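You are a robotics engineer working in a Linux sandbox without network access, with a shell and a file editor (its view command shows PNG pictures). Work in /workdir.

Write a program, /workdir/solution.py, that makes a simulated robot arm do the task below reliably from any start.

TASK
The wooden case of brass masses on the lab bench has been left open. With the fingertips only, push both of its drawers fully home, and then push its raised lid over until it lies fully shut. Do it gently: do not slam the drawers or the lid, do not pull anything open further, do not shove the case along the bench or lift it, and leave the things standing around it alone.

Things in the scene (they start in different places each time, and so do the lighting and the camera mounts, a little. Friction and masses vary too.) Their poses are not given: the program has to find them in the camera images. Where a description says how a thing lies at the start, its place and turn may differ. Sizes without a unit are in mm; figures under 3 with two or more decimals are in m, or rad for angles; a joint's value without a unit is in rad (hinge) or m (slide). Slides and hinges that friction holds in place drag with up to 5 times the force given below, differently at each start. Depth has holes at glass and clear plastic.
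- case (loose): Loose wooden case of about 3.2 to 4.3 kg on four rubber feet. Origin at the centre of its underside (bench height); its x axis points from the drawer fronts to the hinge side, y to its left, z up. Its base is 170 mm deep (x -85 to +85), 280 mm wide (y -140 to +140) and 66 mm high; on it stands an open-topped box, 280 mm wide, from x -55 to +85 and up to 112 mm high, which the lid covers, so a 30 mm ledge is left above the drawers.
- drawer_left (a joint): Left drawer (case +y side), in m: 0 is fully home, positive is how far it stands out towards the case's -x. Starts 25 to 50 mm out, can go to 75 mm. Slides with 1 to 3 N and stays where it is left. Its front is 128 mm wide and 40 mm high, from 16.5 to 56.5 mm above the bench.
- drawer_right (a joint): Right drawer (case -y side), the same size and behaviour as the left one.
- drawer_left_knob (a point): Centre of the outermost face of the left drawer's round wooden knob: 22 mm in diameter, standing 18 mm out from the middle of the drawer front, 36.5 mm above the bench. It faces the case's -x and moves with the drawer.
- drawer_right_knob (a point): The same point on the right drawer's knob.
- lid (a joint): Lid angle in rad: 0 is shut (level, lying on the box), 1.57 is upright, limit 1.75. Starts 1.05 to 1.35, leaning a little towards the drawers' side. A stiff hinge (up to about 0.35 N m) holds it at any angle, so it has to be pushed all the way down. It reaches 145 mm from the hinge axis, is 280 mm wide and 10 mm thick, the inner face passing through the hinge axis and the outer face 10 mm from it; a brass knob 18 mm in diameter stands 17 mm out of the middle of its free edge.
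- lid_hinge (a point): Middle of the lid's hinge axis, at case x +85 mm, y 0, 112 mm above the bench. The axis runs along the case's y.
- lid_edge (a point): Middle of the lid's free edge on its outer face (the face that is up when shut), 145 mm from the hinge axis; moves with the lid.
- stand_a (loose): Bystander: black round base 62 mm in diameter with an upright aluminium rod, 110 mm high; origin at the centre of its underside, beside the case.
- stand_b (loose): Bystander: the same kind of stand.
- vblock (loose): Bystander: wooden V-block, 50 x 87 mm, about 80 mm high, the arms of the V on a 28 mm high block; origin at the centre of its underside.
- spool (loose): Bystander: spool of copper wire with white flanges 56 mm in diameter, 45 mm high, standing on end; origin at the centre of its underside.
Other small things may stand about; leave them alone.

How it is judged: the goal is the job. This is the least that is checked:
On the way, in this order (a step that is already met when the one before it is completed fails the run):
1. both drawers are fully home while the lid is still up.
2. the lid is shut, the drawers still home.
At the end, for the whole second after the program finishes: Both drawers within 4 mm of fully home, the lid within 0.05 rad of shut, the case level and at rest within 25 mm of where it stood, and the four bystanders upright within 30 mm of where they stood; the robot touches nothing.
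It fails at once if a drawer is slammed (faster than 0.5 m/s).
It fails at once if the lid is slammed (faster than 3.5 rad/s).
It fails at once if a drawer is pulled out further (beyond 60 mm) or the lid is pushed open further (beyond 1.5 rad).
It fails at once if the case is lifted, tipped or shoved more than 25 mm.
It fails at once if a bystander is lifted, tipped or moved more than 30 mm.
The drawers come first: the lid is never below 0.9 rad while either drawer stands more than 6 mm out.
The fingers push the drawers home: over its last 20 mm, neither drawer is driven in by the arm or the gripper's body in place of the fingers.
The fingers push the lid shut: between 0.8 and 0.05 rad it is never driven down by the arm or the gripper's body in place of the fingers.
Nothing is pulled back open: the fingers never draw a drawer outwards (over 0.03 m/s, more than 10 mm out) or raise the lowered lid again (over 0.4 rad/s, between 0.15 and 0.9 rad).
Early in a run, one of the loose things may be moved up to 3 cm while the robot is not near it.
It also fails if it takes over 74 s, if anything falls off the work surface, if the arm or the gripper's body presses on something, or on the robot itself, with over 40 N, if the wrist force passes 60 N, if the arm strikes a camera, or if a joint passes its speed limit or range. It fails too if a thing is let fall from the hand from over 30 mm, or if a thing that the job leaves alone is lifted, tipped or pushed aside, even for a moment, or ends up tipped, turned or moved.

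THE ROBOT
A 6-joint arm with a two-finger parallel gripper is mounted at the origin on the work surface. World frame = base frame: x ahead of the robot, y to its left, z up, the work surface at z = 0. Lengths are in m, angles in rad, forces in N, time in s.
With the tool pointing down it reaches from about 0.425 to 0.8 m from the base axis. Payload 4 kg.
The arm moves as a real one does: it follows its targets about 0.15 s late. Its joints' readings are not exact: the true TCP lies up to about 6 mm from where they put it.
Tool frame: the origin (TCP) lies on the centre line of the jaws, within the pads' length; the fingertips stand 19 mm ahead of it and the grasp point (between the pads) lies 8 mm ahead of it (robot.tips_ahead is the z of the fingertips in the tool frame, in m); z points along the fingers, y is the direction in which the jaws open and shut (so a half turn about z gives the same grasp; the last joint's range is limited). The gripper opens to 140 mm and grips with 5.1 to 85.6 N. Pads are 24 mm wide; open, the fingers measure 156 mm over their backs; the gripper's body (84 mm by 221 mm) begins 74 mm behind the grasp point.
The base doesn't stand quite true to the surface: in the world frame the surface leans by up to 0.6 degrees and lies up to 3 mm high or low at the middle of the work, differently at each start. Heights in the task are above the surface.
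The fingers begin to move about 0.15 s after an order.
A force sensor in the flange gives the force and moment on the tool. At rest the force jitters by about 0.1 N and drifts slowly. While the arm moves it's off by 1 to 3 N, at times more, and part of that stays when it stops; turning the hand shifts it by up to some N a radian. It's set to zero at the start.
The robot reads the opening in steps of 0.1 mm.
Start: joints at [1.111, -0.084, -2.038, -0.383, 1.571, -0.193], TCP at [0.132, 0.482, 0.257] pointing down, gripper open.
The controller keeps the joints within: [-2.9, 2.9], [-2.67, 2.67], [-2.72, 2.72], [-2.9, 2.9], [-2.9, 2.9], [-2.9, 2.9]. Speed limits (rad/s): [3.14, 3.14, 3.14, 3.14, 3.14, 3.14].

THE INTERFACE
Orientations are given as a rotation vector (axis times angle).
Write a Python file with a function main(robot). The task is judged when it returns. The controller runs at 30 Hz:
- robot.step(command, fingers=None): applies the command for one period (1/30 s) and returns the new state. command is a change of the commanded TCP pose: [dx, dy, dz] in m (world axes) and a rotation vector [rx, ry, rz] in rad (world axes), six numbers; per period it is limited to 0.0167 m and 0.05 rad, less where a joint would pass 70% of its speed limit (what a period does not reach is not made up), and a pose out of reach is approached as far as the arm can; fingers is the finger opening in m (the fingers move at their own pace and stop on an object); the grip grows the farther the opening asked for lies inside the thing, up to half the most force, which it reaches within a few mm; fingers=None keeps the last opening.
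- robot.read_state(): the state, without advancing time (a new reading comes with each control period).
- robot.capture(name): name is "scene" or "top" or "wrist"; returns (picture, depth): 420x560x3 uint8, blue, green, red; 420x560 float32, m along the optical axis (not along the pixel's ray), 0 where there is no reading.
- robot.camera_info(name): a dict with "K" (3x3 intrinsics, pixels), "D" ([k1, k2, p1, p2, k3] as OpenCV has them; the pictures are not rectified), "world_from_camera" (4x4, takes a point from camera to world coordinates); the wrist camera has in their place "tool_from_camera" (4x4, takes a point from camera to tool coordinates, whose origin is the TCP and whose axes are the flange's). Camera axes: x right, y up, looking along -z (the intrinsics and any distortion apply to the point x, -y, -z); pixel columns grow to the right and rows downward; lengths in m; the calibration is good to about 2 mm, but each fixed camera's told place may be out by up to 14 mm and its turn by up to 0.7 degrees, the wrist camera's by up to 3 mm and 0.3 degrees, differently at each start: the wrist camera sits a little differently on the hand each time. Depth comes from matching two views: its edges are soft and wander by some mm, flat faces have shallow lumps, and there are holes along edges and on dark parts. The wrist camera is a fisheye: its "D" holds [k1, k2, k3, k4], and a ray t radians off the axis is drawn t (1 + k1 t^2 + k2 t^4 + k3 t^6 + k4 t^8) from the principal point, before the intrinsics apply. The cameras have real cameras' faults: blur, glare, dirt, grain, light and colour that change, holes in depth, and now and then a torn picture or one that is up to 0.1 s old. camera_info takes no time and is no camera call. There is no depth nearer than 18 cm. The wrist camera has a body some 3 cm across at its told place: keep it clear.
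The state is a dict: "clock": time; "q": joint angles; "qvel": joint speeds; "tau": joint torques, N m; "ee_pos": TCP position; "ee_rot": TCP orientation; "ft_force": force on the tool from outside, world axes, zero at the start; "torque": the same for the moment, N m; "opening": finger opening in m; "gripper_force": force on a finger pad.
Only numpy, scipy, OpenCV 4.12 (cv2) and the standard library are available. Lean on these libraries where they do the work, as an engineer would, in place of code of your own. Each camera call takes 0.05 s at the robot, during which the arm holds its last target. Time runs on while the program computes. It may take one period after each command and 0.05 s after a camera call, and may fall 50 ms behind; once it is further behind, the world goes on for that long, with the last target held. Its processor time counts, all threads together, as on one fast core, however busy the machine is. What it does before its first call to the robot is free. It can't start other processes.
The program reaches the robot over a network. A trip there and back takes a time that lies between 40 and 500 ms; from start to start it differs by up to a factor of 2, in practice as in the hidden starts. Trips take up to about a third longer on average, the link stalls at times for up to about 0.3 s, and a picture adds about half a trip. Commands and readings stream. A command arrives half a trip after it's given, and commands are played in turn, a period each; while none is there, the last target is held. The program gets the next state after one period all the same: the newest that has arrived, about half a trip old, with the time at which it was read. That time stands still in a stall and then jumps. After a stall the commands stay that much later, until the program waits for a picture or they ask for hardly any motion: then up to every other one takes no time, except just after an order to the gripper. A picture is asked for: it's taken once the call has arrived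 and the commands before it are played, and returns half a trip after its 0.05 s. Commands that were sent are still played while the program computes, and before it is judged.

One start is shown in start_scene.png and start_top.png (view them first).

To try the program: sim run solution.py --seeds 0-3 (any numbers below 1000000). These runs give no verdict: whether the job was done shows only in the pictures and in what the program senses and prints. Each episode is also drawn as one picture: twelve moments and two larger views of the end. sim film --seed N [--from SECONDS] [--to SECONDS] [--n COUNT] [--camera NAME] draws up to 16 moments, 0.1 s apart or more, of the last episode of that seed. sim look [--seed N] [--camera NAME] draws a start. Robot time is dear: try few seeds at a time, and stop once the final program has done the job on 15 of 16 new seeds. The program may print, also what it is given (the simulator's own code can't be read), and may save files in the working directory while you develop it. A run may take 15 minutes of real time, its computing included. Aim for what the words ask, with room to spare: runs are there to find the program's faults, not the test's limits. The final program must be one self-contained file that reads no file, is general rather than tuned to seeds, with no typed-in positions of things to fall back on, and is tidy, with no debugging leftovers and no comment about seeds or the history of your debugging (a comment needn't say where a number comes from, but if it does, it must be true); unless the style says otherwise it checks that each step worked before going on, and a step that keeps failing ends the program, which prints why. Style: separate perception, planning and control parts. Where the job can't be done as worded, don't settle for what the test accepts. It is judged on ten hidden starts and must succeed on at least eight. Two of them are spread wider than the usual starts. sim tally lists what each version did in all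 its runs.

View /workdir/start_scene.png

View /workdir/start_top.png

```bash
cd /workdir; ls -la; sim --help; sim run --help; sim look --help; sim film --help; nproc; python3 -c "import matplotlib; print(1)"
```

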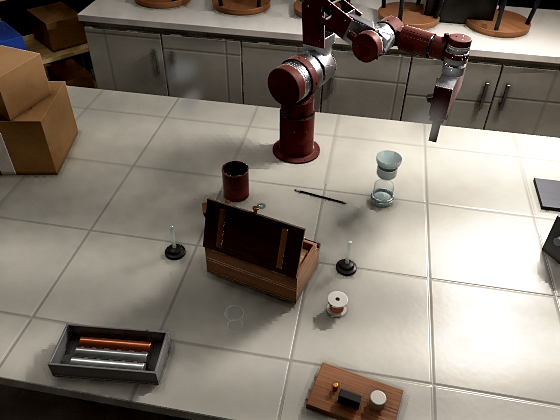

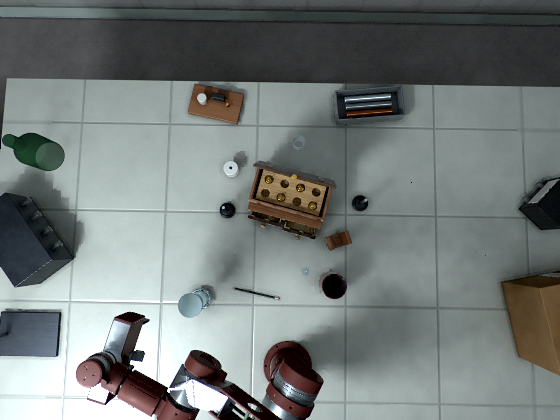

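```text
total 644
drwxr-xr-x  3 agent agent   4096 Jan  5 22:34 .
drwxr-xr-x 23 root  root    4096 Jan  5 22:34 ..
drwxr-xr-x  2 agent agent   4096 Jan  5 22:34 pics
-rw-r--r--  1 agent agent 310607 Jan  1  1970 start_scene.png
-rw-r--r--  1 agent agent 334535 Jan  1  1970 start_top.png
usage: sim [-h] {run,look,film,tally} ...

positional arguments:
  {run,look,film,tally}

options:
  -h, --help            show this help message and exit
usage: sim run [-h] [--seeds SEEDS] [--film] program

positional arguments:
  program

options:
  -h, --help     show this help message and exit
  --seeds SEEDS
  --film
usage: sim look [-h] [--seed SEED] [--camera CAMERA]

options:
  -h, --help       show this help message and exit
  --seed SEED
  --camera CAMERA
usage: sim film [-h] [--seed SEED] [--from START] [--to STOP] [--n N]
                [--camera CAMERA]

options:
  -h, --help       show this help message and exit
  --seed SEED
  --from START
  --to STOP
  --n N
  --camera CAMERA
4
Traceback (most recent call last):
  File "<string>", line 1, in <module>
    import matplotlib; print(1)
    ^^^^^^^^^^^^^^^^^
ModuleNotFoundError: No module named 'matplotlib'
```

```bash
cd /workdir; for s in 1 2 3 4 5 6 7 8 9 10 11 12; do sim look --seed $s --camera top; done; sim look --seed 1 --camera wrist; ls pics; sim tally
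```

```text
picture: /workdir/pics/look_1.png
picture: /workdir/pics/look_2.png
picture: /workdir/pics/look_3.png
picture: /workdir/pics/look_4.png
picture: /workdir/pics/look_5.png
picture: /workdir/pics/look_6.png
picture: /workdir/pics/look_7.png
picture: /workdir/pics/look_8.png
picture: /workdir/pics/look_9.png
picture: /workdir/pics/look_10.png
picture: /workdir/pics/look_11.png
picture: /workdir/pics/look_12.png
picture: /workdir/pics/look_13.png
look_1.png
look_10.png
look_11.png
look_12.png
look_13.png
look_2.png
look_3.png
look_4.png
look_5.png
look_6.png
look_7.png
look_8.png
look_9.png
no runs yet
```

```bash
cd /workdir; python3 -c "
import cv2,numpy as np
im=[cv2.imread(f'pics/look_{i}.png') for i in range(1,13)]
print(im[0].shape)
s=im[0].shape[1]/560
im=[cv2.resize(i[int(60*s):int(400*s),int(110*s):int(460*s)],(490,476)) for i in im]
cv2.imwrite('m.png',np.vstack([np.hstack(im[i:i+4]) for i in (0,4,8)]))"
```

View /workdir/m.png

View /workdir/pics/look_13.png

```text
(420, 560, 3)
```

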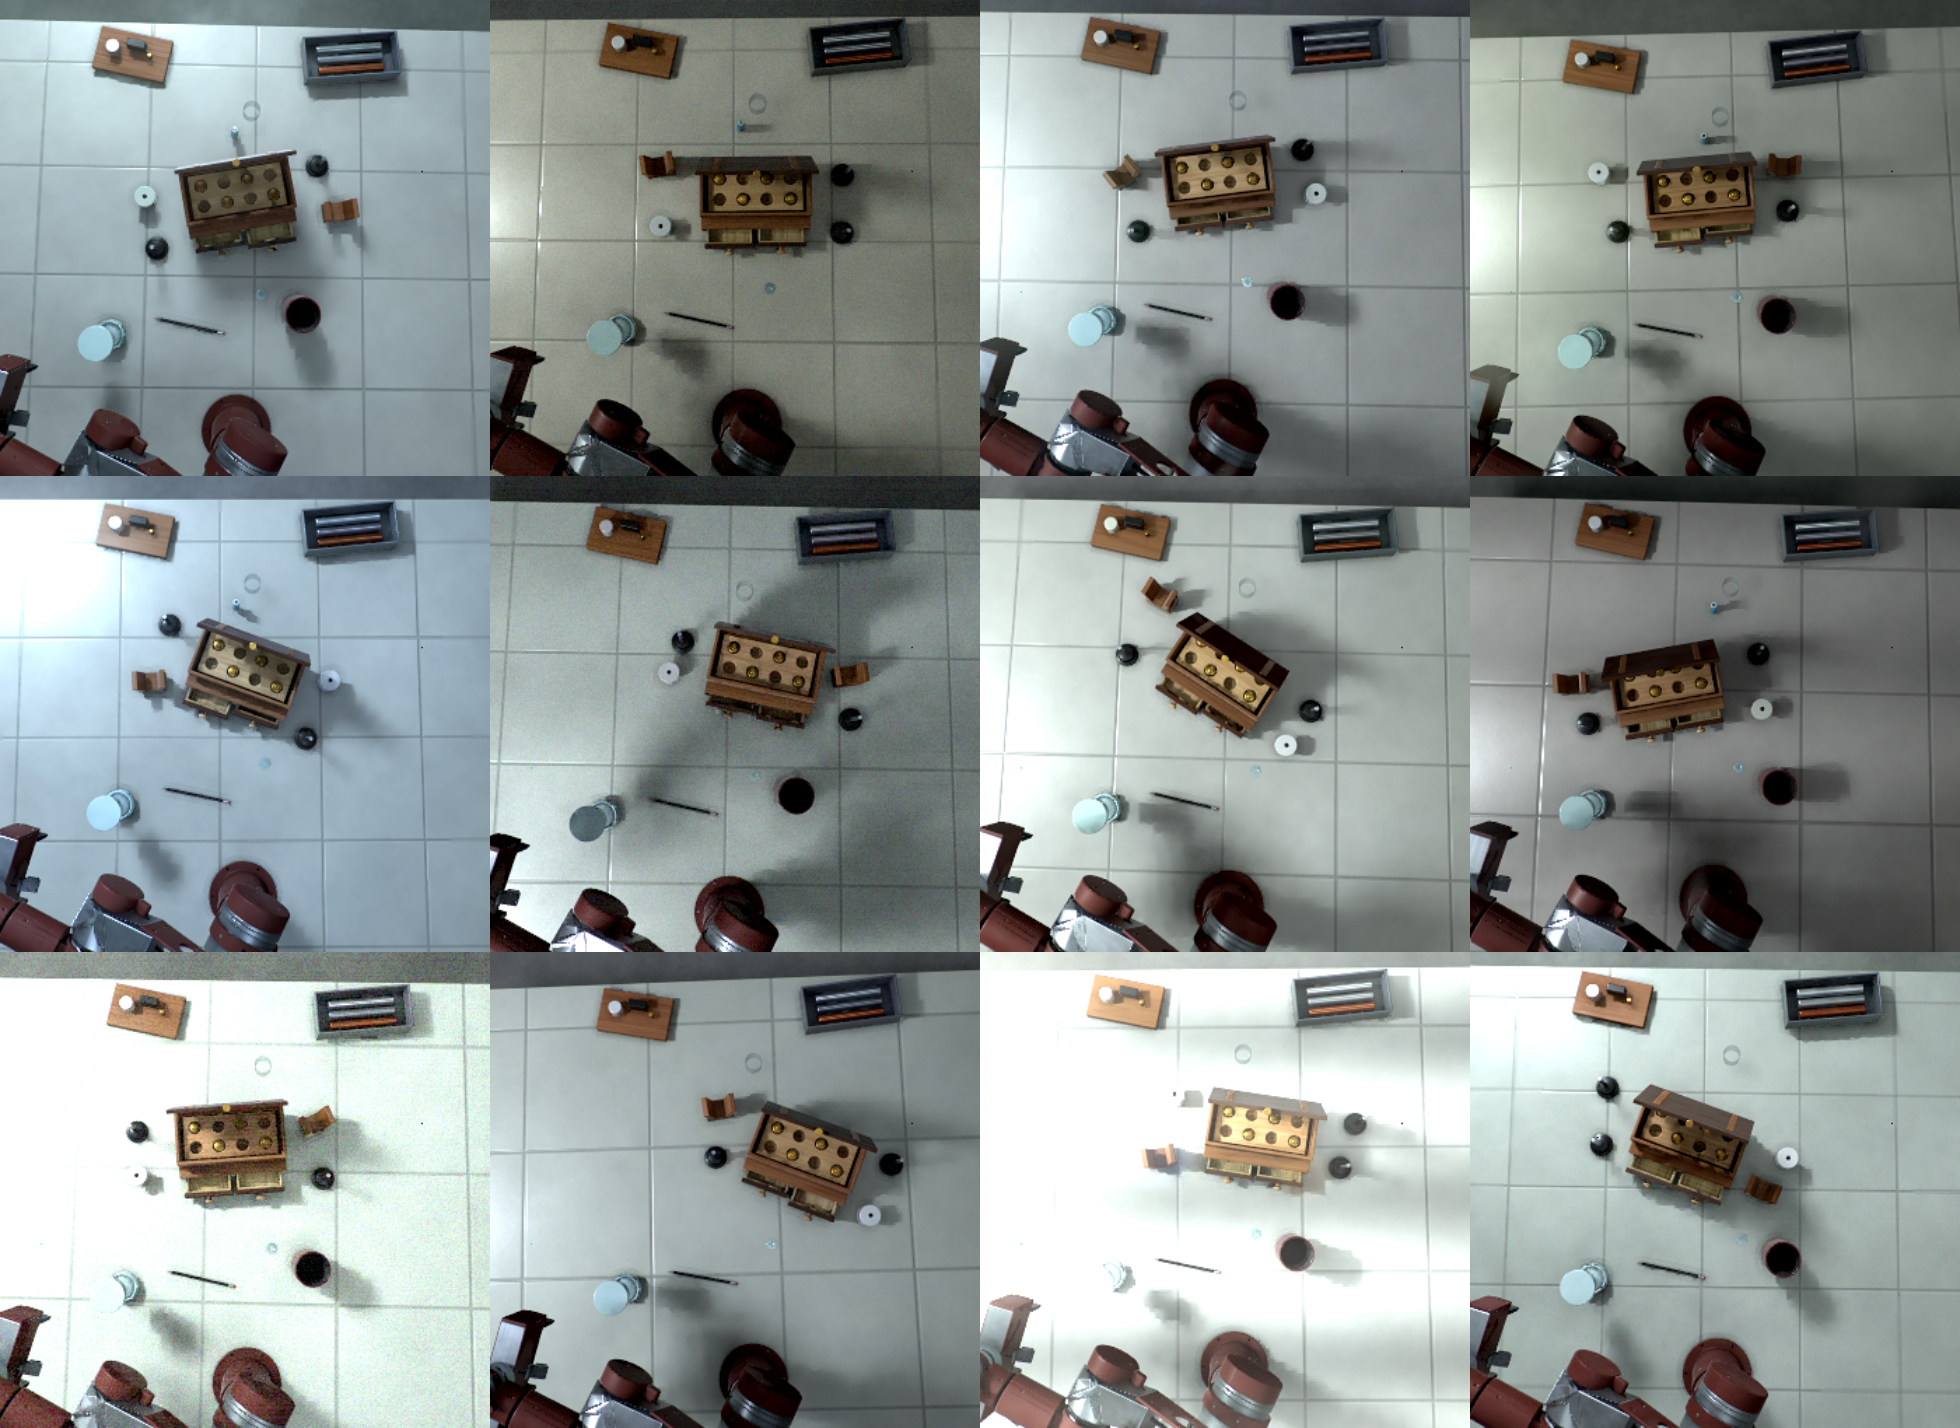

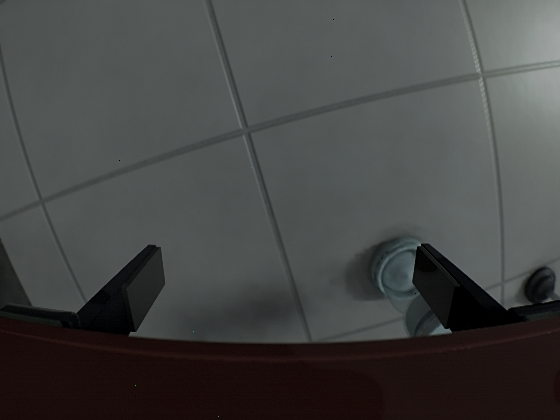

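```bash
cd /workdir; mkdir -p data; cat > probe.py <<'E'
import numpy as np, pickle, time
from scipy.spatial.transform import Rotation as R
def main(robot):
    np.set_printoptions(precision=4,suppress=True)
    out={'info':{n:robot.camera_info(n) for n in('scene','top','wrist')},'shots':[],'log':[]}
    print(out['info'],robot.tips_ahead,[a for a in dir(robot) if a[0]!='_'])
    s=robot.read_state(); print(s); print(R.from_rotvec(s['ee_rot']).as_matrix())
    def shot():
        for n in('scene','top','wrist'):
            im,d=robot.capture(n); out['shots'].append((n,im,d,robot.read_state())); print(n,robot.read_state()['clock'])
    def st(c,f=None):
        s=robot.step(c,f); out['log'].append((np.array(c),s)); return s
    shot()
    p=np.array(s['ee_pos'])
    for i in range(30): st([0,0,.1/30,0,0,0],0.0)
    p[2]+=.1
    a0=np.arctan2(p[1],p[0]); N=90
    u=np.linspace(0,1,N+1); u=3*u**2-2*u**3
    for du in np.diff(u):
        q=R.from_rotvec([0,0,-a0*du]).apply(p); st([*(q-p),0,0,-a0*du]); p=q
    for i in range(30): s=st([0]*6)
    print(p,s); shot()
    for ax,an in ((2,1.0),(1,-0.5),(0,0.3),(0,-0.3),(1,0.8),(1,-.3)):
        for du in np.diff(u[::2]):
            c=np.zeros(6); c[3+ax]=an*du; s=st(c)
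        for i in range(25): s=st([0]*6)
        print(s['q'],s['ee_pos'],s['ft_force']); shot()
    pickle.dump(out,open('data/probe.pkl','wb'))
E
sim run probe.py --seeds 1
```

```text
seed 1: ran (25.67 s, 0.08 s of it while the program computed)
  peaks (forces smoothed over 0.04 s; joint_speed as a share of its limit): {'wrist_N': 2.15, 'joint_speed': 0.41}
  printed:
    {'scene': {'K': array([[539.5833,   0.    , 279.5   ],
           [  0.    , 539.5833, 209.5   ],
           [  0.    ,   0.    ,   1.    ]]), 'D': array([0., 0., 0., 0., 0.]), 'world_from_camera': array([[-0.1778, -0.6508,  0.7381,  1.709 ],
           [ 0.984 , -0.1091,  0.1408,  0.228 ],
           [-0.0111,  0.7513,  0.6598,  1.1552],
           [ 0.    ,  0.    ,  0.    ,  1.    ]])}, 'top': {'K': array([[380.3406,   0.    , 280.6375],
           [  0.    , 380.3406, 210.4056],
           [  0.    ,   0.    ,   1.    ]]), 'D': array([0., 0., 0., 0., 0.]), 'world_from_camera': array([[ 0.0147,  0.9955, -0.094 ,  0.4274],
           [-0.9997,  0.0163,  0.0161,  0.0409],
           [ 0.0176,  0.0937,  0.9954,  1.4301],
           [ 0.    ,  0.    ,  0.    ,  1.    ]])}, 'wrist': {'K': array([[366.8875,   0.    , 279.5   ],
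           [  0.    , 366.625 , 209.5   ],
           [  0.    ,   0.    ,   1.    ]]), 'D': array([-0.012,  0.   ,  0.   ,  0.   ]), 'tool_from_camera': array([[-0.0007,  0.9638,  0.2665,  0.0809],
           [ 1.    ,  0.0005,  0.001 , -0.0081],
           [ 0.0008,  0.2665, -0.9638, -0.1622],
           [ 0.    ,  0.    ,  0.    ,  1.    ]])}} 0.019 ['MotionError', 'camera_info', 'capture', 'read_state', 'step', 'tips_ahead']
    {'clock': 0.0, 'q': array([ 1.1116, -0.0792, -2.0472, -0.3787,  1.5709, -0.1925]), 'qvel': array([-0.001 , -0.0025,  0.0032, -0.0035,  0.0004,  0.0009]), 'tau': array([ -0.2194, -23.5867,  25.8395,  -6.0491,  -0.0121,   0.0058]), 'ee_pos': array([0.1297, 0.4781, 0.2495]), 'ee_rot': array([ 2.4905,  1.9014, -0.0259]), 'ft_force': array([0., 0., 0.]), 'torque': array([0.0123, 0.0082, 0.0046]), 'gripper_force': 0.0, 'opening': 0.14050100000000001}
    [[ 0.2634  0.9646 -0.0082]
     [ 0.9645 -0.2636 -0.0165]
     [-0.0181 -0.0036 -0.9998]]
    scene 0.1583
    top 0.375
    wrist 0.5917
    [ 0.4954 -0.      0.3495] {'clock': 5.5917, 'q': array([-0.185 , -0.1632, -1.7785, -0.0444,  1.5707, -0.1831]), 'qvel': array([ 0.    , -0.0001, -0.0006,  0.0004,  0.0001, -0.0005]), 'tau': array([ -1.4926, -23.8456,  26.0312,  -5.7439,   0.1633,   0.1703]), 'ee_pos': array([0.4975, 0.0042, 0.3575]), 'ee_rot': array([ 3.1415, -0.003 , -0.0002]), 'ft_force': array([-5.4111,  0.4118, -0.0291]), 'torque': array([-0.0468,  0.0113, -0.0183]), 'gripper_force': 0.0, 'opening': 0.000436}
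    scene 5.825
    top 6.0583
    wrist 6.2667
    [-0.185  -0.1633 -1.7785 -0.0444  1.5708 -1.183 ] [0.4975 0.0042 0.3575] [-1.0737 -0.3714 -0.0791]
    scene 8.825
    top 9.025
    wrist 9.2417
    [-0.2422 -0.3707 -2.3791 -0.9254  1.686  -1.2116] [0.4976 0.0042 0.3576] [-2.7503 -0.8425 -0.085 ]
    scene 11.8
    top 12.0167
    wrist 12.2333
    [-0.4021 -0.4137 -2.3636 -0.764   2.0112 -1.2358] [0.4976 0.0042 0.3575] [-2.9838 -1.4217 -1.6263]
    scene 14.7917
    top 15.0417
    wrist 15.25
    [-0.2424 -0.3706 -2.3792 -0.9255  1.6861 -1.2116] [0.4976 0.0041 0.3575] [-2.8782 -0.4126  0.1063]
    scene 17.8167
    top 17.9917
    wrist 18.225
    [-0.1615  0.1063 -1.3396  0.4218  1.5233 -1.1525] [0.4976 0.0042 0.3572] [-0.1691 -0.8447 -1.3504]
    scene 20.7833
    top 21.0
    wrist 21.25
    [-0.185  -0.1632 -1.7784 -0.0444  1.5708 -1.183 ] [0.4976 0.0042 0.3575] [-1.364  -0.2118 -0.057 ]
    scene 23.7917
    top 24.025
    wrist 24.225
seed 1 drawn, picture: /workdir/pics/film_1_1.png
1 run
```

View /workdir/pics/film_1_1.png

```bash
cd /workdir; cat > v.py <<'E'
import pickle,cv2,numpy as np
o=pickle.load(open('data/probe.pkl','rb'))
rows=[]
for ks in ([3,4],[5,8],[11,20]):
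    r=[]
    for k in ks:
        n,im,d,s=o['shots'][k]
        lo,hi=np.percentile(d[d>0],[2,90])
        c=cv2.applyColorMap(np.clip((d-lo)/(hi-lo)*255,0,255).astype('u1'),cv2.COLORMAP_TURBO); c[d==0]=0
        r+=[im,c]
    rows.append(np.hstack(r))
cv2.imwrite('m.png',np.vstack(rows))
E
python3 v.py
```

View /workdir/m.png

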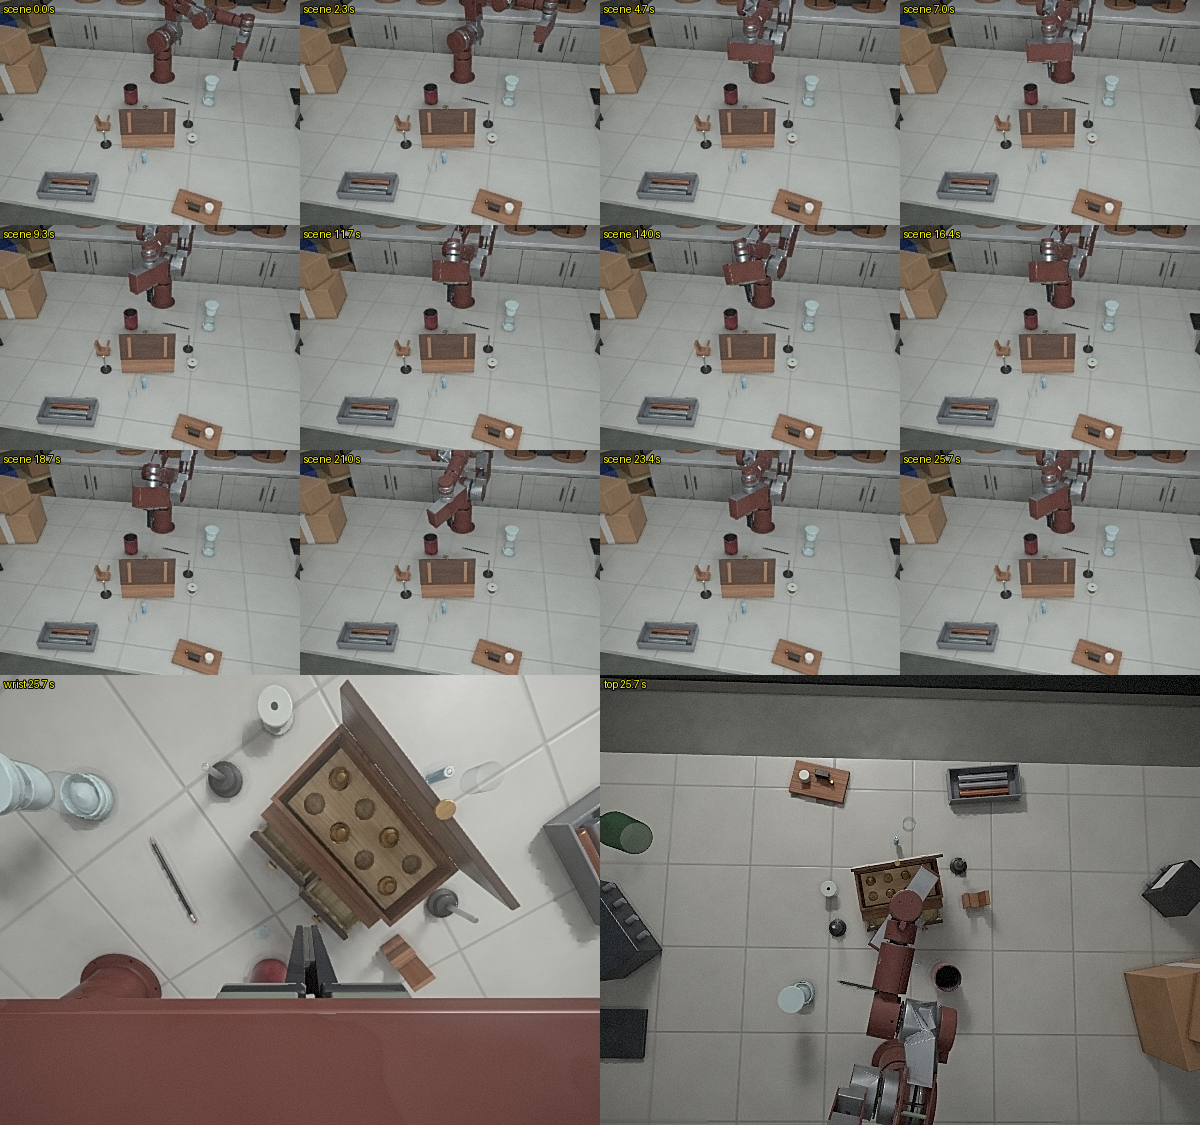

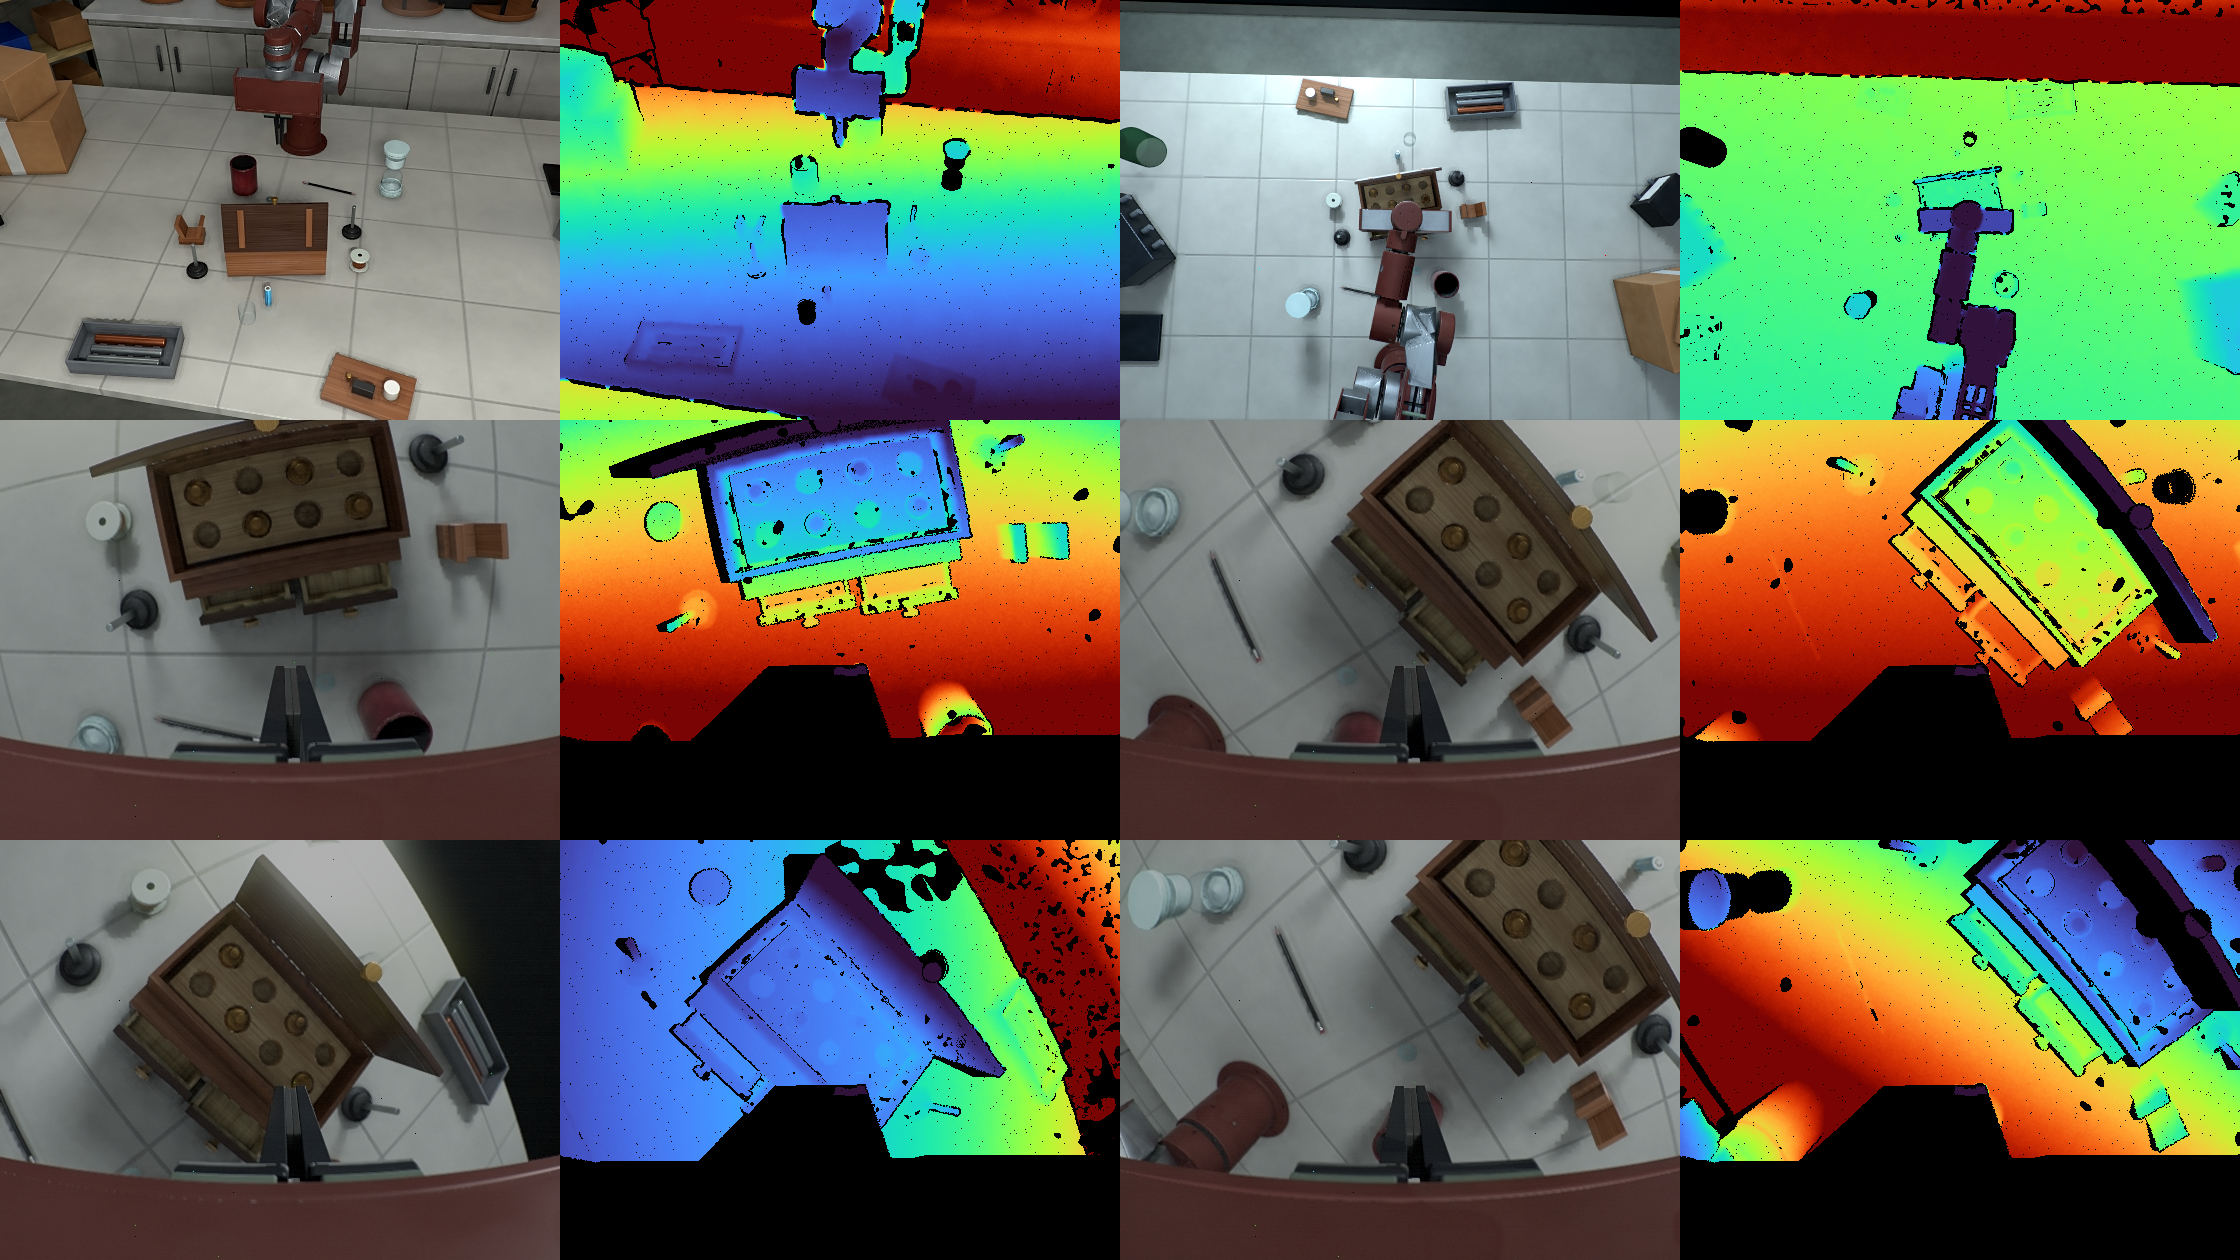

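```bash
cd /workdir; cat > kin.py <<'E'
import pickle,numpy as np
from scipy.spatial.transform import Rotation as R
from scipy.optimize import least_squares
np.set_printoptions(precision=4,suppress=True,linewidth=150)
def Ry(a): return R.from_rotvec([0,a,0]).as_matrix()
def Rz(a): return R.from_rotvec([0,0,a]).as_matrix()
def Rx(a): return R.from_rotvec([a,0,0]).as_matrix()
def fk(q,p,pts=False):
    h,a2,a3,off,d5,d6,a1=p
    B=Rz(q[0]); P=[B@np.array([a1,0,h])]
    A=B@Ry(q[1]); P.append(P[-1]+A@[0,0,a2])
    A=A@Ry(-q[2]); P.append(P[-1]+A@[0,0,a3])
    A=A@Ry(q[3]); P.append(P[-1]+A@[0,off,0]); P.append(P[-1]+A@[0,0,d5])
    A=A@Rz(q[4]-np.pi/2)@Ry(np.pi/2); P.append(P[-1]+A@[0,0,d6])
    A=A@Rz(q[5]+np.pi)
    return np.array(P) if pts else (P[-1],A)
if __name__=='__main__':
    o=pickle.load(open('data/probe.pkl','rb')); L=[s for c,s in o['log']][::5]
    r=least_squares(lambda p:np.concatenate([fk(s['q'],p)[0]-s['ee_pos'] for s in L]),[.3,.4,.4,.1,.1,.3,0])
    print(r.x,abs(r.fun).max(),max((R.from_matrix(fk(s['q'],r.x)[1])*R.from_rotvec(s['ee_rot']).inv()).magnitude() for s in L))
    for c,s in o['log'][:30:2]+o['log'][30:260:6]: print(s['clock'],s['ee_pos'],s['ft_force'],s['torque'],s['opening'])
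E
python3 kin.py
cat > v2.py <<'E'
import pickle,cv2,numpy as np
from scipy.spatial.transform import Rotation as R
o=pickle.load(open('data/probe.pkl','rb'))
def cloud(k):
    n,im,d,s=o['shots'][k]; I=o['info'][n]
    uv=np.stack(np.meshgrid(np.arange(560.),np.arange(420.)),-1).reshape(-1,1,2)
    if n=='wrist':
        xy=cv2.fisheye.undistortPoints(uv,I['K'],I['D'])[:,0]; T=np.eye(4);T[:3,:3]=R.from_rotvec(s['ee_rot']).as_matrix();T[:3,3]=s['ee_pos'];T=T@I['tool_from_camera']
    else: xy=cv2.undistortPoints(uv,I['K'],I['D'])[:,0];T=I['world_from_camera']
    z=d.ravel();P=np.c_[xy[:,0]*z,-xy[:,1]*z,-z]@T[:3,:3].T+T[:3,3]
    if n=='wrist':
        Q=(P[z>0]-s['ee_pos'])@R.from_rotvec(s['ee_rot']).as_matrix(); Q=Q[np.linalg.norm(Q,axis=1)<.05]; print(len(Q),np.percentile(Q,[2,50,98],axis=0).round(4))
    return P[z>0]
cols=[]
for k in (0,1,5,11):
    P=cloud(k); P=P[np.argsort(P[:,2])]
    a=np.zeros((700,560,3),'u1'); u=((.28-P[:,1])*1000).astype(int);v=((.9-P[:,0])*1000).astype(int);m=(u>=0)&(u<560)&(v>=0)&(v<700)
    a[v[m],u[m]]=cv2.applyColorMap(np.clip((P[m,2]+.02)/.2*255,0,255).astype('u1'),cv2.COLORMAP_TURBO)[:,0]
    if k<2:a=cv2.dilate(a,np.ones((3,3)))
    Q=(P-[.6,0,0])@R.from_rotvec([0,0,.18]).as_matrix(); Q=Q[abs(Q[:,1])<.12]
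    b=np.zeros((520,560,3),'u1'); u=((Q[:,0]+.2)*1700).astype(int);v=((.29-Q[:,2])*1700).astype(int);m=(u>=0)&(u<560)&(v>=0)&(v<520); b[v[m],u[m]]=255
    cols.append(np.vstack([a,b]))
cv2.imwrite('m.png',np.hstack(cols))
E
python3 v2.py
```

View /workdir/m.png

```text
[0.3016 0.3155 0.3128 0.0957 0.2271 0.2415 0.    ] 8.951459018469166e-11 1.0164325008538666e-15
0.625 [0.1296 0.478  0.2493] [ 0.1882  0.2249 -0.4202] [-0.0103  0.009   0.0014] 0.14050100000000001
0.6917 [0.1296 0.4781 0.2494] [ 0.0698  0.1752 -0.1513] [-0.0126 -0.022   0.0152] 0.14050100000000001
0.75 [0.1296 0.478  0.2493] [ 0.0176  0.3948 -0.5472] [-0.0059  0.0141  0.0076] 0.14050100000000001
0.825 [0.1295 0.4776 0.2499] [-0.1549  0.0061 -2.5348] [-0.0276  0.0081 -0.009 ] 0.14050100000000001
0.8917 [0.1299 0.4785 0.2557] [-0.0287 -0.3453 -1.8473] [-0.0453  0.0129  0.0041] 0.137885
0.95 [0.1307 0.4803 0.2639] [ 0.2365  0.3721 -0.304 ] [ 0.0099 -0.0103 -0.0024] 0.12829300000000002
1.0083 [0.1313 0.4813 0.2715] [-0.1706 -0.235   0.7273] [ 0.0052 -0.0102 -0.007 ] 0.116303
1.0917 [0.1312 0.4812 0.2796] [-0.4407  0.2942 -0.4888] [-0.0351  0.013  -0.0001] 0.0981
1.15 [0.1312 0.4811 0.2851] [-0.4822 -0.2651 -1.5466] [-0.0281  0.0084  0.0009] 0.08512900000000001
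1.225 [0.1312 0.4812 0.2927] [-0.3969  0.0766 -0.3336] [-0.0305  0.0027  0.0189] 0.068343
1.2917 [0.1312 0.4812 0.2994] [0.0082 0.0531 0.3053] [-0.0292  0.0174 -0.0053] 0.053519000000000004
1.3333 [0.1313 0.4813 0.3035] [ 0.5848 -0.0892  0.185 ] [-0.0316  0.0011  0.0104] 0.044254
1.3917 [0.1313 0.4813 0.3089] [ 0.6855  0.1674 -0.5578] [-0.0295 -0.0048  0.0016] 0.031174
1.4667 [0.1312 0.4812 0.316 ] [ 0.3822  0.5228 -1.253 ] [-0.0363  0.0005 -0.0063] 0.014497000000000001
1.55 [0.1312 0.4813 0.3243] [ 0.2728  0.4252 -0.4303] [-0.0326  0.0126 -0.0012] 0.0026160000000000003
1.625 [0.1313 0.4814 0.3318] [-0.1916  0.536  -0.5802] [-0.0346  0.006  -0.0069] 0.000545
1.825 [0.1316 0.482  0.3504] [0.1026 0.4038 0.6601] [-0.0391  0.0042  0.0024] 0.000436
2.025 [0.1364 0.4806 0.3562] [-0.7204  0.1878 -0.9062] [-0.0151  0.0716 -0.0035] 0.000436
2.2167 [0.1541 0.4755 0.357 ] [-0.0622  0.2244 -0.8563] [-0.0197  0.0648 -0.0027] 0.000436
2.425 [0.1859 0.4641 0.3573] [-1.0525 -0.4401 -0.231 ] [-0.0176  0.0378  0.0114] 0.000436
2.6167 [0.2236 0.4472 0.3573] [-0.3074  0.3183  1.1347] [-0.0131  0.0135  0.0132] 0.000436
2.8167 [0.2686 0.4217 0.3573] [-2.105  -0.6476  0.8672] [-0.0106  0.0185  0.0126] 0.000436
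3.0167 [0.3157 0.3877 0.3573] [-1.6173 -0.5164 -0.7582] [-0.0014  0.0075  0.0237] 0.000436
3.225 [0.3634 0.3433 0.3573] [-1.0245 -0.0464 -1.3833] [-0.0169 -0.0189  0.0158] 0.000436
3.4167 [0.4029 0.2959 0.3577] [-1.4211 -0.1897  0.6297] [-0.0397 -0.0166  0.0152] 0.000436
3.5917 [0.4333 0.2488 0.3578] [-3.291  -0.5645 -1.9666] [-0.024  -0.0048  0.0017] 0.000436
3.8167 [0.4632 0.1864 0.3578] [-2.763  -0.4275 -0.7769] [-0.0508 -0.0011 -0.0109] 0.000436
4.0167 [0.4809 0.133  0.3578] [-4.7089 -0.0174 -1.066 ] [-0.0635 -0.023   0.0094] 0.000436
4.225 [0.4915 0.0832 0.3578] [-4.2701 -0.8767 -0.895 ] [-0.0678 -0.0001 -0.0147] 0.000436
4.4167 [0.4961 0.0459 0.3578] [-4.774  -0.7582  0.0813] [-0.077   0.0015 -0.0317] 0.000436
4.625 [0.4976 0.0179 0.3577] [-4.417  -0.3969 -0.1445] [-0.1007  0.024  -0.0447] 0.000436
4.825 [0.4976 0.0058 0.3576] [-5.2341  0.1876 -0.3275] [-0.0855  0.0081 -0.023 ] 0.000436
5.025 [0.4976 0.0046 0.3575] [-5.478   0.2067 -0.134 ] [-0.0497  0.0049 -0.0241] 0.000436
5.2167 [0.4975 0.0045 0.3575] [-5.4053  0.3878  0.0081] [-0.0431  0.0088 -0.0228] 0.000436
5.4 [0.4975 0.0043 0.3575] [-5.4637  0.2395  0.0008] [-0.0494 -0.008  -0.0287] 0.000436
6.3 [0.4975 0.0042 0.3575] [-5.5322  0.2511 -0.0056] [-0.0542  0.0192 -0.0114] 0.000436
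6.4833 [0.4975 0.0042 0.3575] [-5.5133  0.3229 -0.0288] [-0.0517  0.0147 -0.0278] 0.000436
6.7 [0.4976 0.0042 0.3575] [-6.0192 -0.4846  0.0801] [-0.05    0.0187 -0.0091] 0.000436
6.8833 [0.4975 0.0042 0.3575] [-4.6579  0.1183 -0.5137] [-0.0466  0.0184  0.0037] 0.000436
7.1 [0.4975 0.0042 0.3575] [-4.6159 -0.1014 -0.0556] [-0.0578  0.0133  0.0039] 0.000436
7.2833 [0.4975 0.0042 0.3575] [-3.3667 -1.3948 -0.5857] [-0.0546  0.019  -0.0037] 0.000436
7.5 [0.4975 0.0042 0.3575] [-2.5125 -0.802   0.3986] [-0.0556  0.0134  0.012 ] 0.000436
7.6667 [0.4975 0.0042 0.3575] [-1.8761 -1.5135 -0.3586] [-0.0408  0.0249  0.0294] 0.000436
7.9 [0.4975 0.0042 0.3575] [-1.3448 -0.5466 -0.2519] [-0.0438  0.0106  0.0112] 0.000436
8.0833 [0.4975 0.0042 0.3575] [-1.0633 -0.4721  0.0585] [-0.0478 -0.0052 -0.0005] 0.000436
8.2917 [0.4975 0.0042 0.3575] [-1.0762 -0.2847  0.005 ] [-0.0397 -0.0068 -0.0062] 0.000436
8.5 [0.4975 0.0042 0.3575] [-0.7656 -0.3523  0.0088] [-0.0421 -0.0012  0.0083] 0.000436
9.3417 [0.4975 0.0042 0.3575] [-1.1408 -0.4485 -0.0691] [-0.0428  0.0049  0.0016] 0.000436
9.5417 [0.4976 0.0042 0.3572] [-0.8977 -0.251  -0.1428] [-0.0541 -0.0027  0.016 ] 0.000436
9.725 [0.4977 0.0042 0.3575] [-0.8415 -0.6195 -0.1383] [-0.0384  0.0286  0.0034] 0.000436
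9.9167 [0.4977 0.0042 0.3577] [-1.717  -0.4201 -0.319 ] [-0.0443  0.1125  0.0191] 0.000436
10.1417 [0.4977 0.0042 0.3579] [-1.2861 -0.9986  0.4014] [-0.031   0.2499 -0.0045] 0.000436
10.3333 [0.4977 0.0042 0.3582] [-1.9451 -0.8427 -0.1501] [-0.0457  0.3643  0.0254] 0.000436
10.5417 [0.4976 0.0041 0.3583] [-2.9835 -0.7465 -0.5668] [-0.0581  0.5018  0.0273] 0.000436
241 [[ 0.0053 -0.011   0.0061]
 [ 0.0111 -0.0029  0.0114]
 [ 0.0118  0.005   0.0285]]
239 [[ 0.0042 -0.0106  0.0064]
 [ 0.011  -0.003   0.0115]
 [ 0.0118  0.0055  0.0336]]
```

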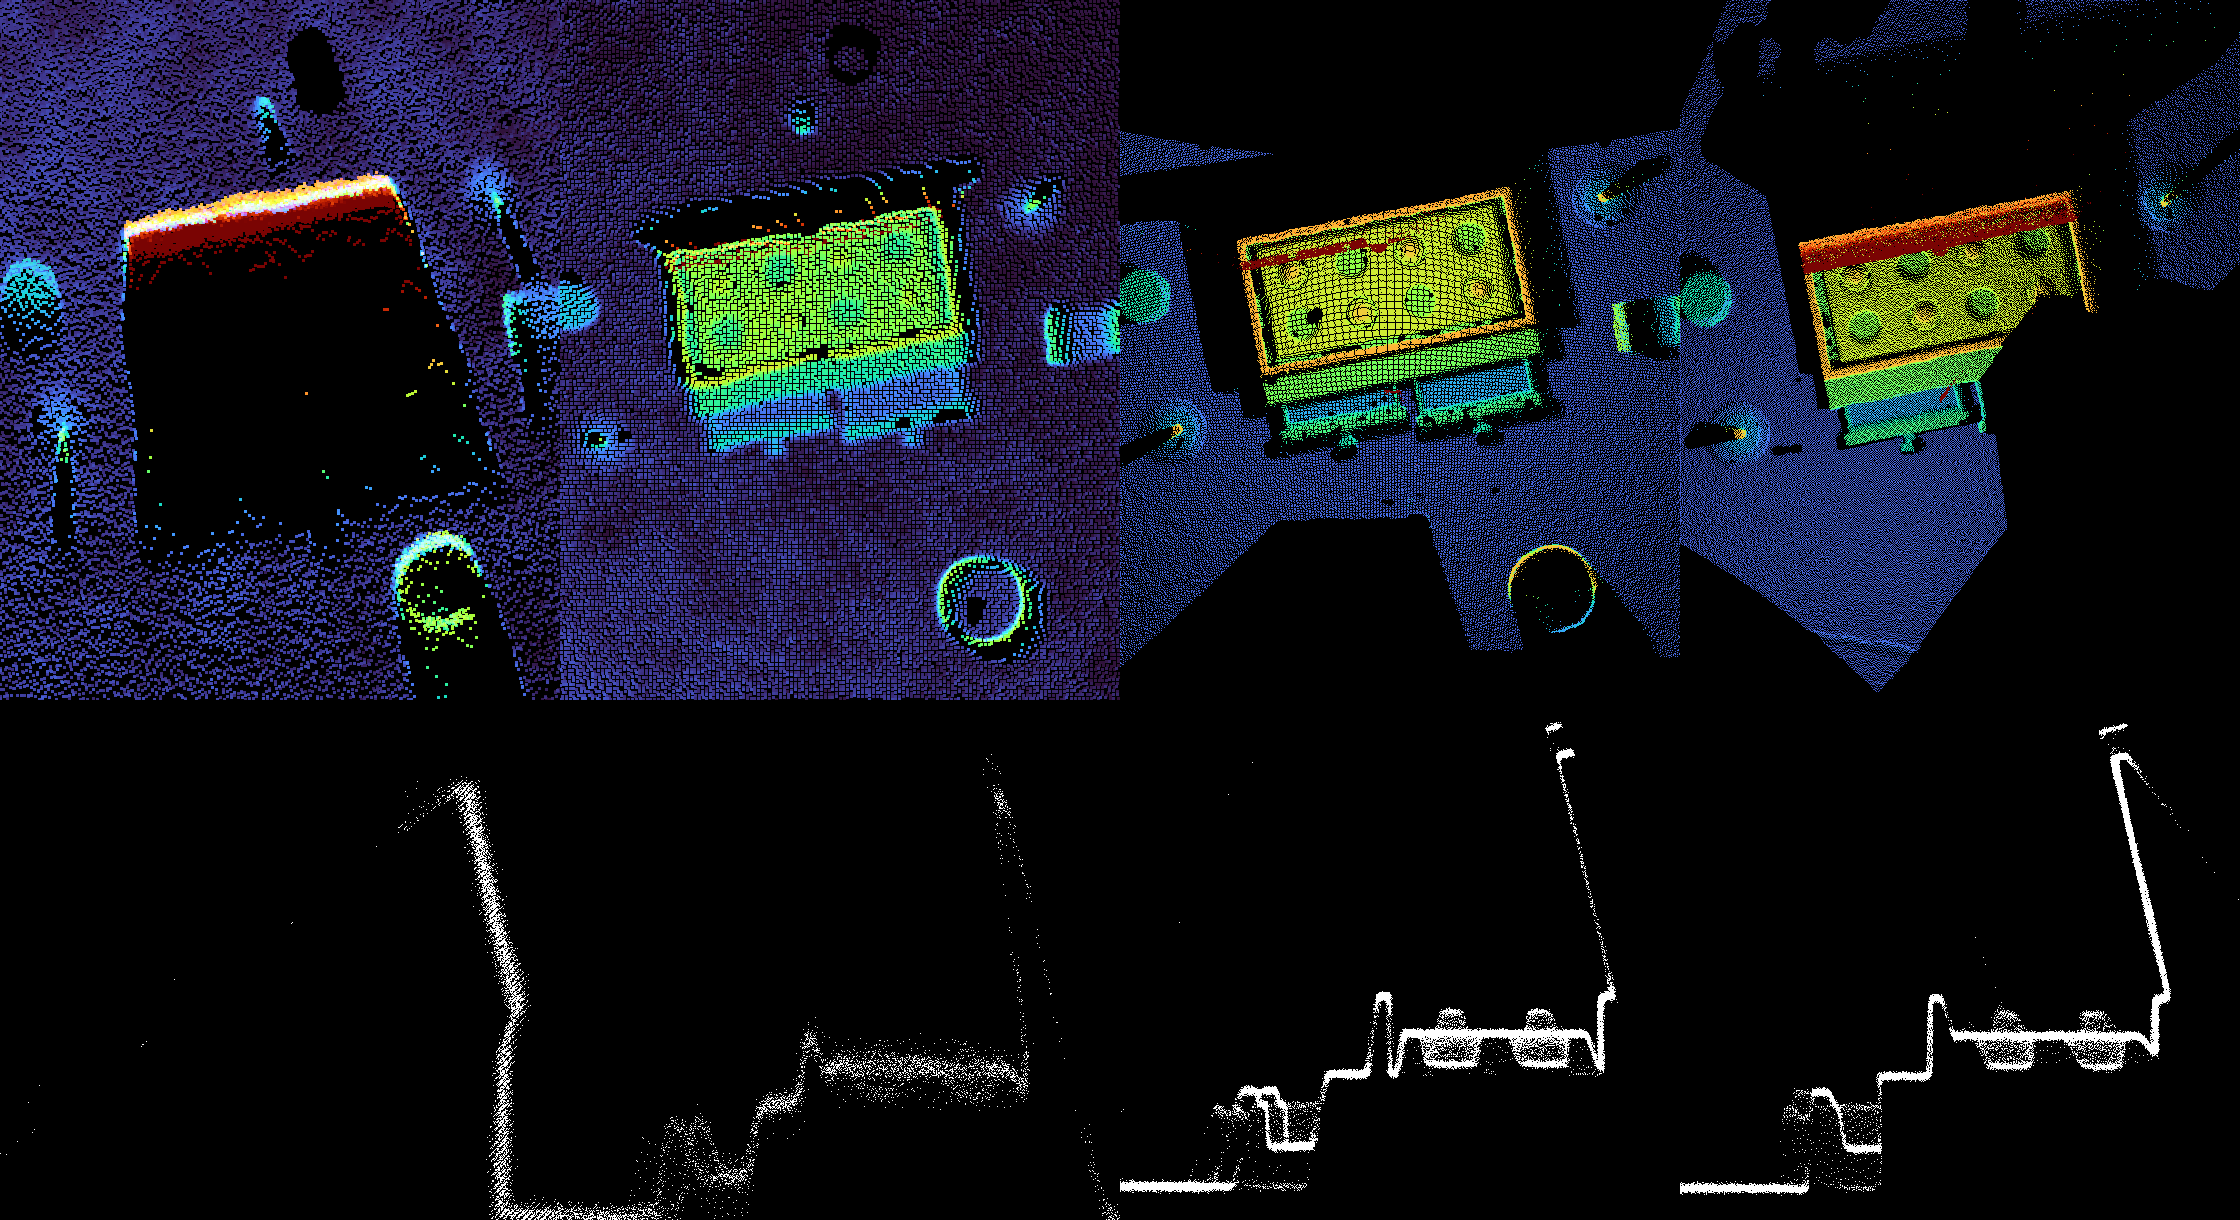

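```bash
cd /workdir; sed -n '1,/return P\[z>0\]/p' v2.py > v3.py; cat >> v3.py <<'E'
P=cloud(5); b=P[abs(P[:,2])<.006]; c=np.linalg.lstsq(np.c_[b[:,:2],np.ones(len(b))],b[:,2],rcond=None)[0]; print(c)
P[:,2]-=P[:,:2]@c[:2]+c[2]
for k in (5,8,20):
  A=cloud(k)
  for n,p,r in (('cup',(.31,-.15),.06),('glass',(.35,-.055),.03),('hour',(.24,.31),.07)):
    z=A[np.hypot(*(A[:,:2]-p).T)<r,2]; print(n,len(z) and np.percentile(z,[95,99.5]))
rim=P[(abs(P[:,2]-.112)<.003)&(np.hypot(P[:,0]-.62,P[:,1]-.01)<.17)]
(cx,cy),sz,a=cv2.minAreaRect(rim[:,:2].astype('f4')); print(cx,cy,sz,a)
a=np.radians(a); Q=(P-[cx,cy,0])@R.from_rotvec([0,0,a]).as_matrix()+[.015,0,0]
r=Q[abs(Q[:,2]-.112)<.003]; pc=lambda v:np.percentile(v,[2,10,50,90,98]).round(4)
print('front',pc(r[(abs(r[:,0]+.05)<.015)&(abs(r[:,1])<.12),0]))
for s in(1,-1):
    print('side',pc(r[(abs(r[:,0]-.015)<.05)&(abs(r[:,1]-s*.135)<.015),1]))
r=Q[(abs(Q[:,2]-.066)<.003)&(Q[:,0]<-.05)&(abs(Q[:,1])<.13)];print('ledge',pc(r[:,0]),pc(r[:,2]))
Q=Q[np.argsort(Q[:,2])];im=np.zeros((900,1200,3),'u1')
col=cv2.applyColorMap(np.clip(Q[:,2]/.12*255,0,255).astype('u1'),cv2.COLORMAP_TURBO)[:,0]
for q,k in zip(Q,col): cv2.circle(im,(int(600-q[1]*3000),int(350-q[0]*3000)),2,k.tolist(),-1)
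cv2.imwrite('m.png',im)
E
python3 v3.py | grep -v '^ \[\|\[\['
```

View /workdir/m.png

```text
[-0.00118613  0.00135475  0.00423824]
cup [0.11073742 0.11496253]
glass [0.00617896 0.00745057]
hour [0.02811025 0.03328805]
cup 0
glass [0.00573936 0.00684164]
hour [0.02603419 0.03192111]
cup [0.03619272 0.04817196]
glass [0.00651786 0.00745088]
hour [0.18592445 0.18674742]
0.6183562874794006 0.014367923140525818 (0.14006701111793518, 0.28157520294189453) 11.06651496887207
front [-0.054  -0.0533 -0.0506 -0.048  -0.0472]
side [0.1315 0.1321 0.1351 0.1384 0.1394]
side [-0.1393 -0.1384 -0.1351 -0.1327 -0.1319]
ledge [-0.2783 -0.0821 -0.0723 -0.0627 -0.0605] [0.0641 0.065  0.0663 0.0677 0.0684]
```

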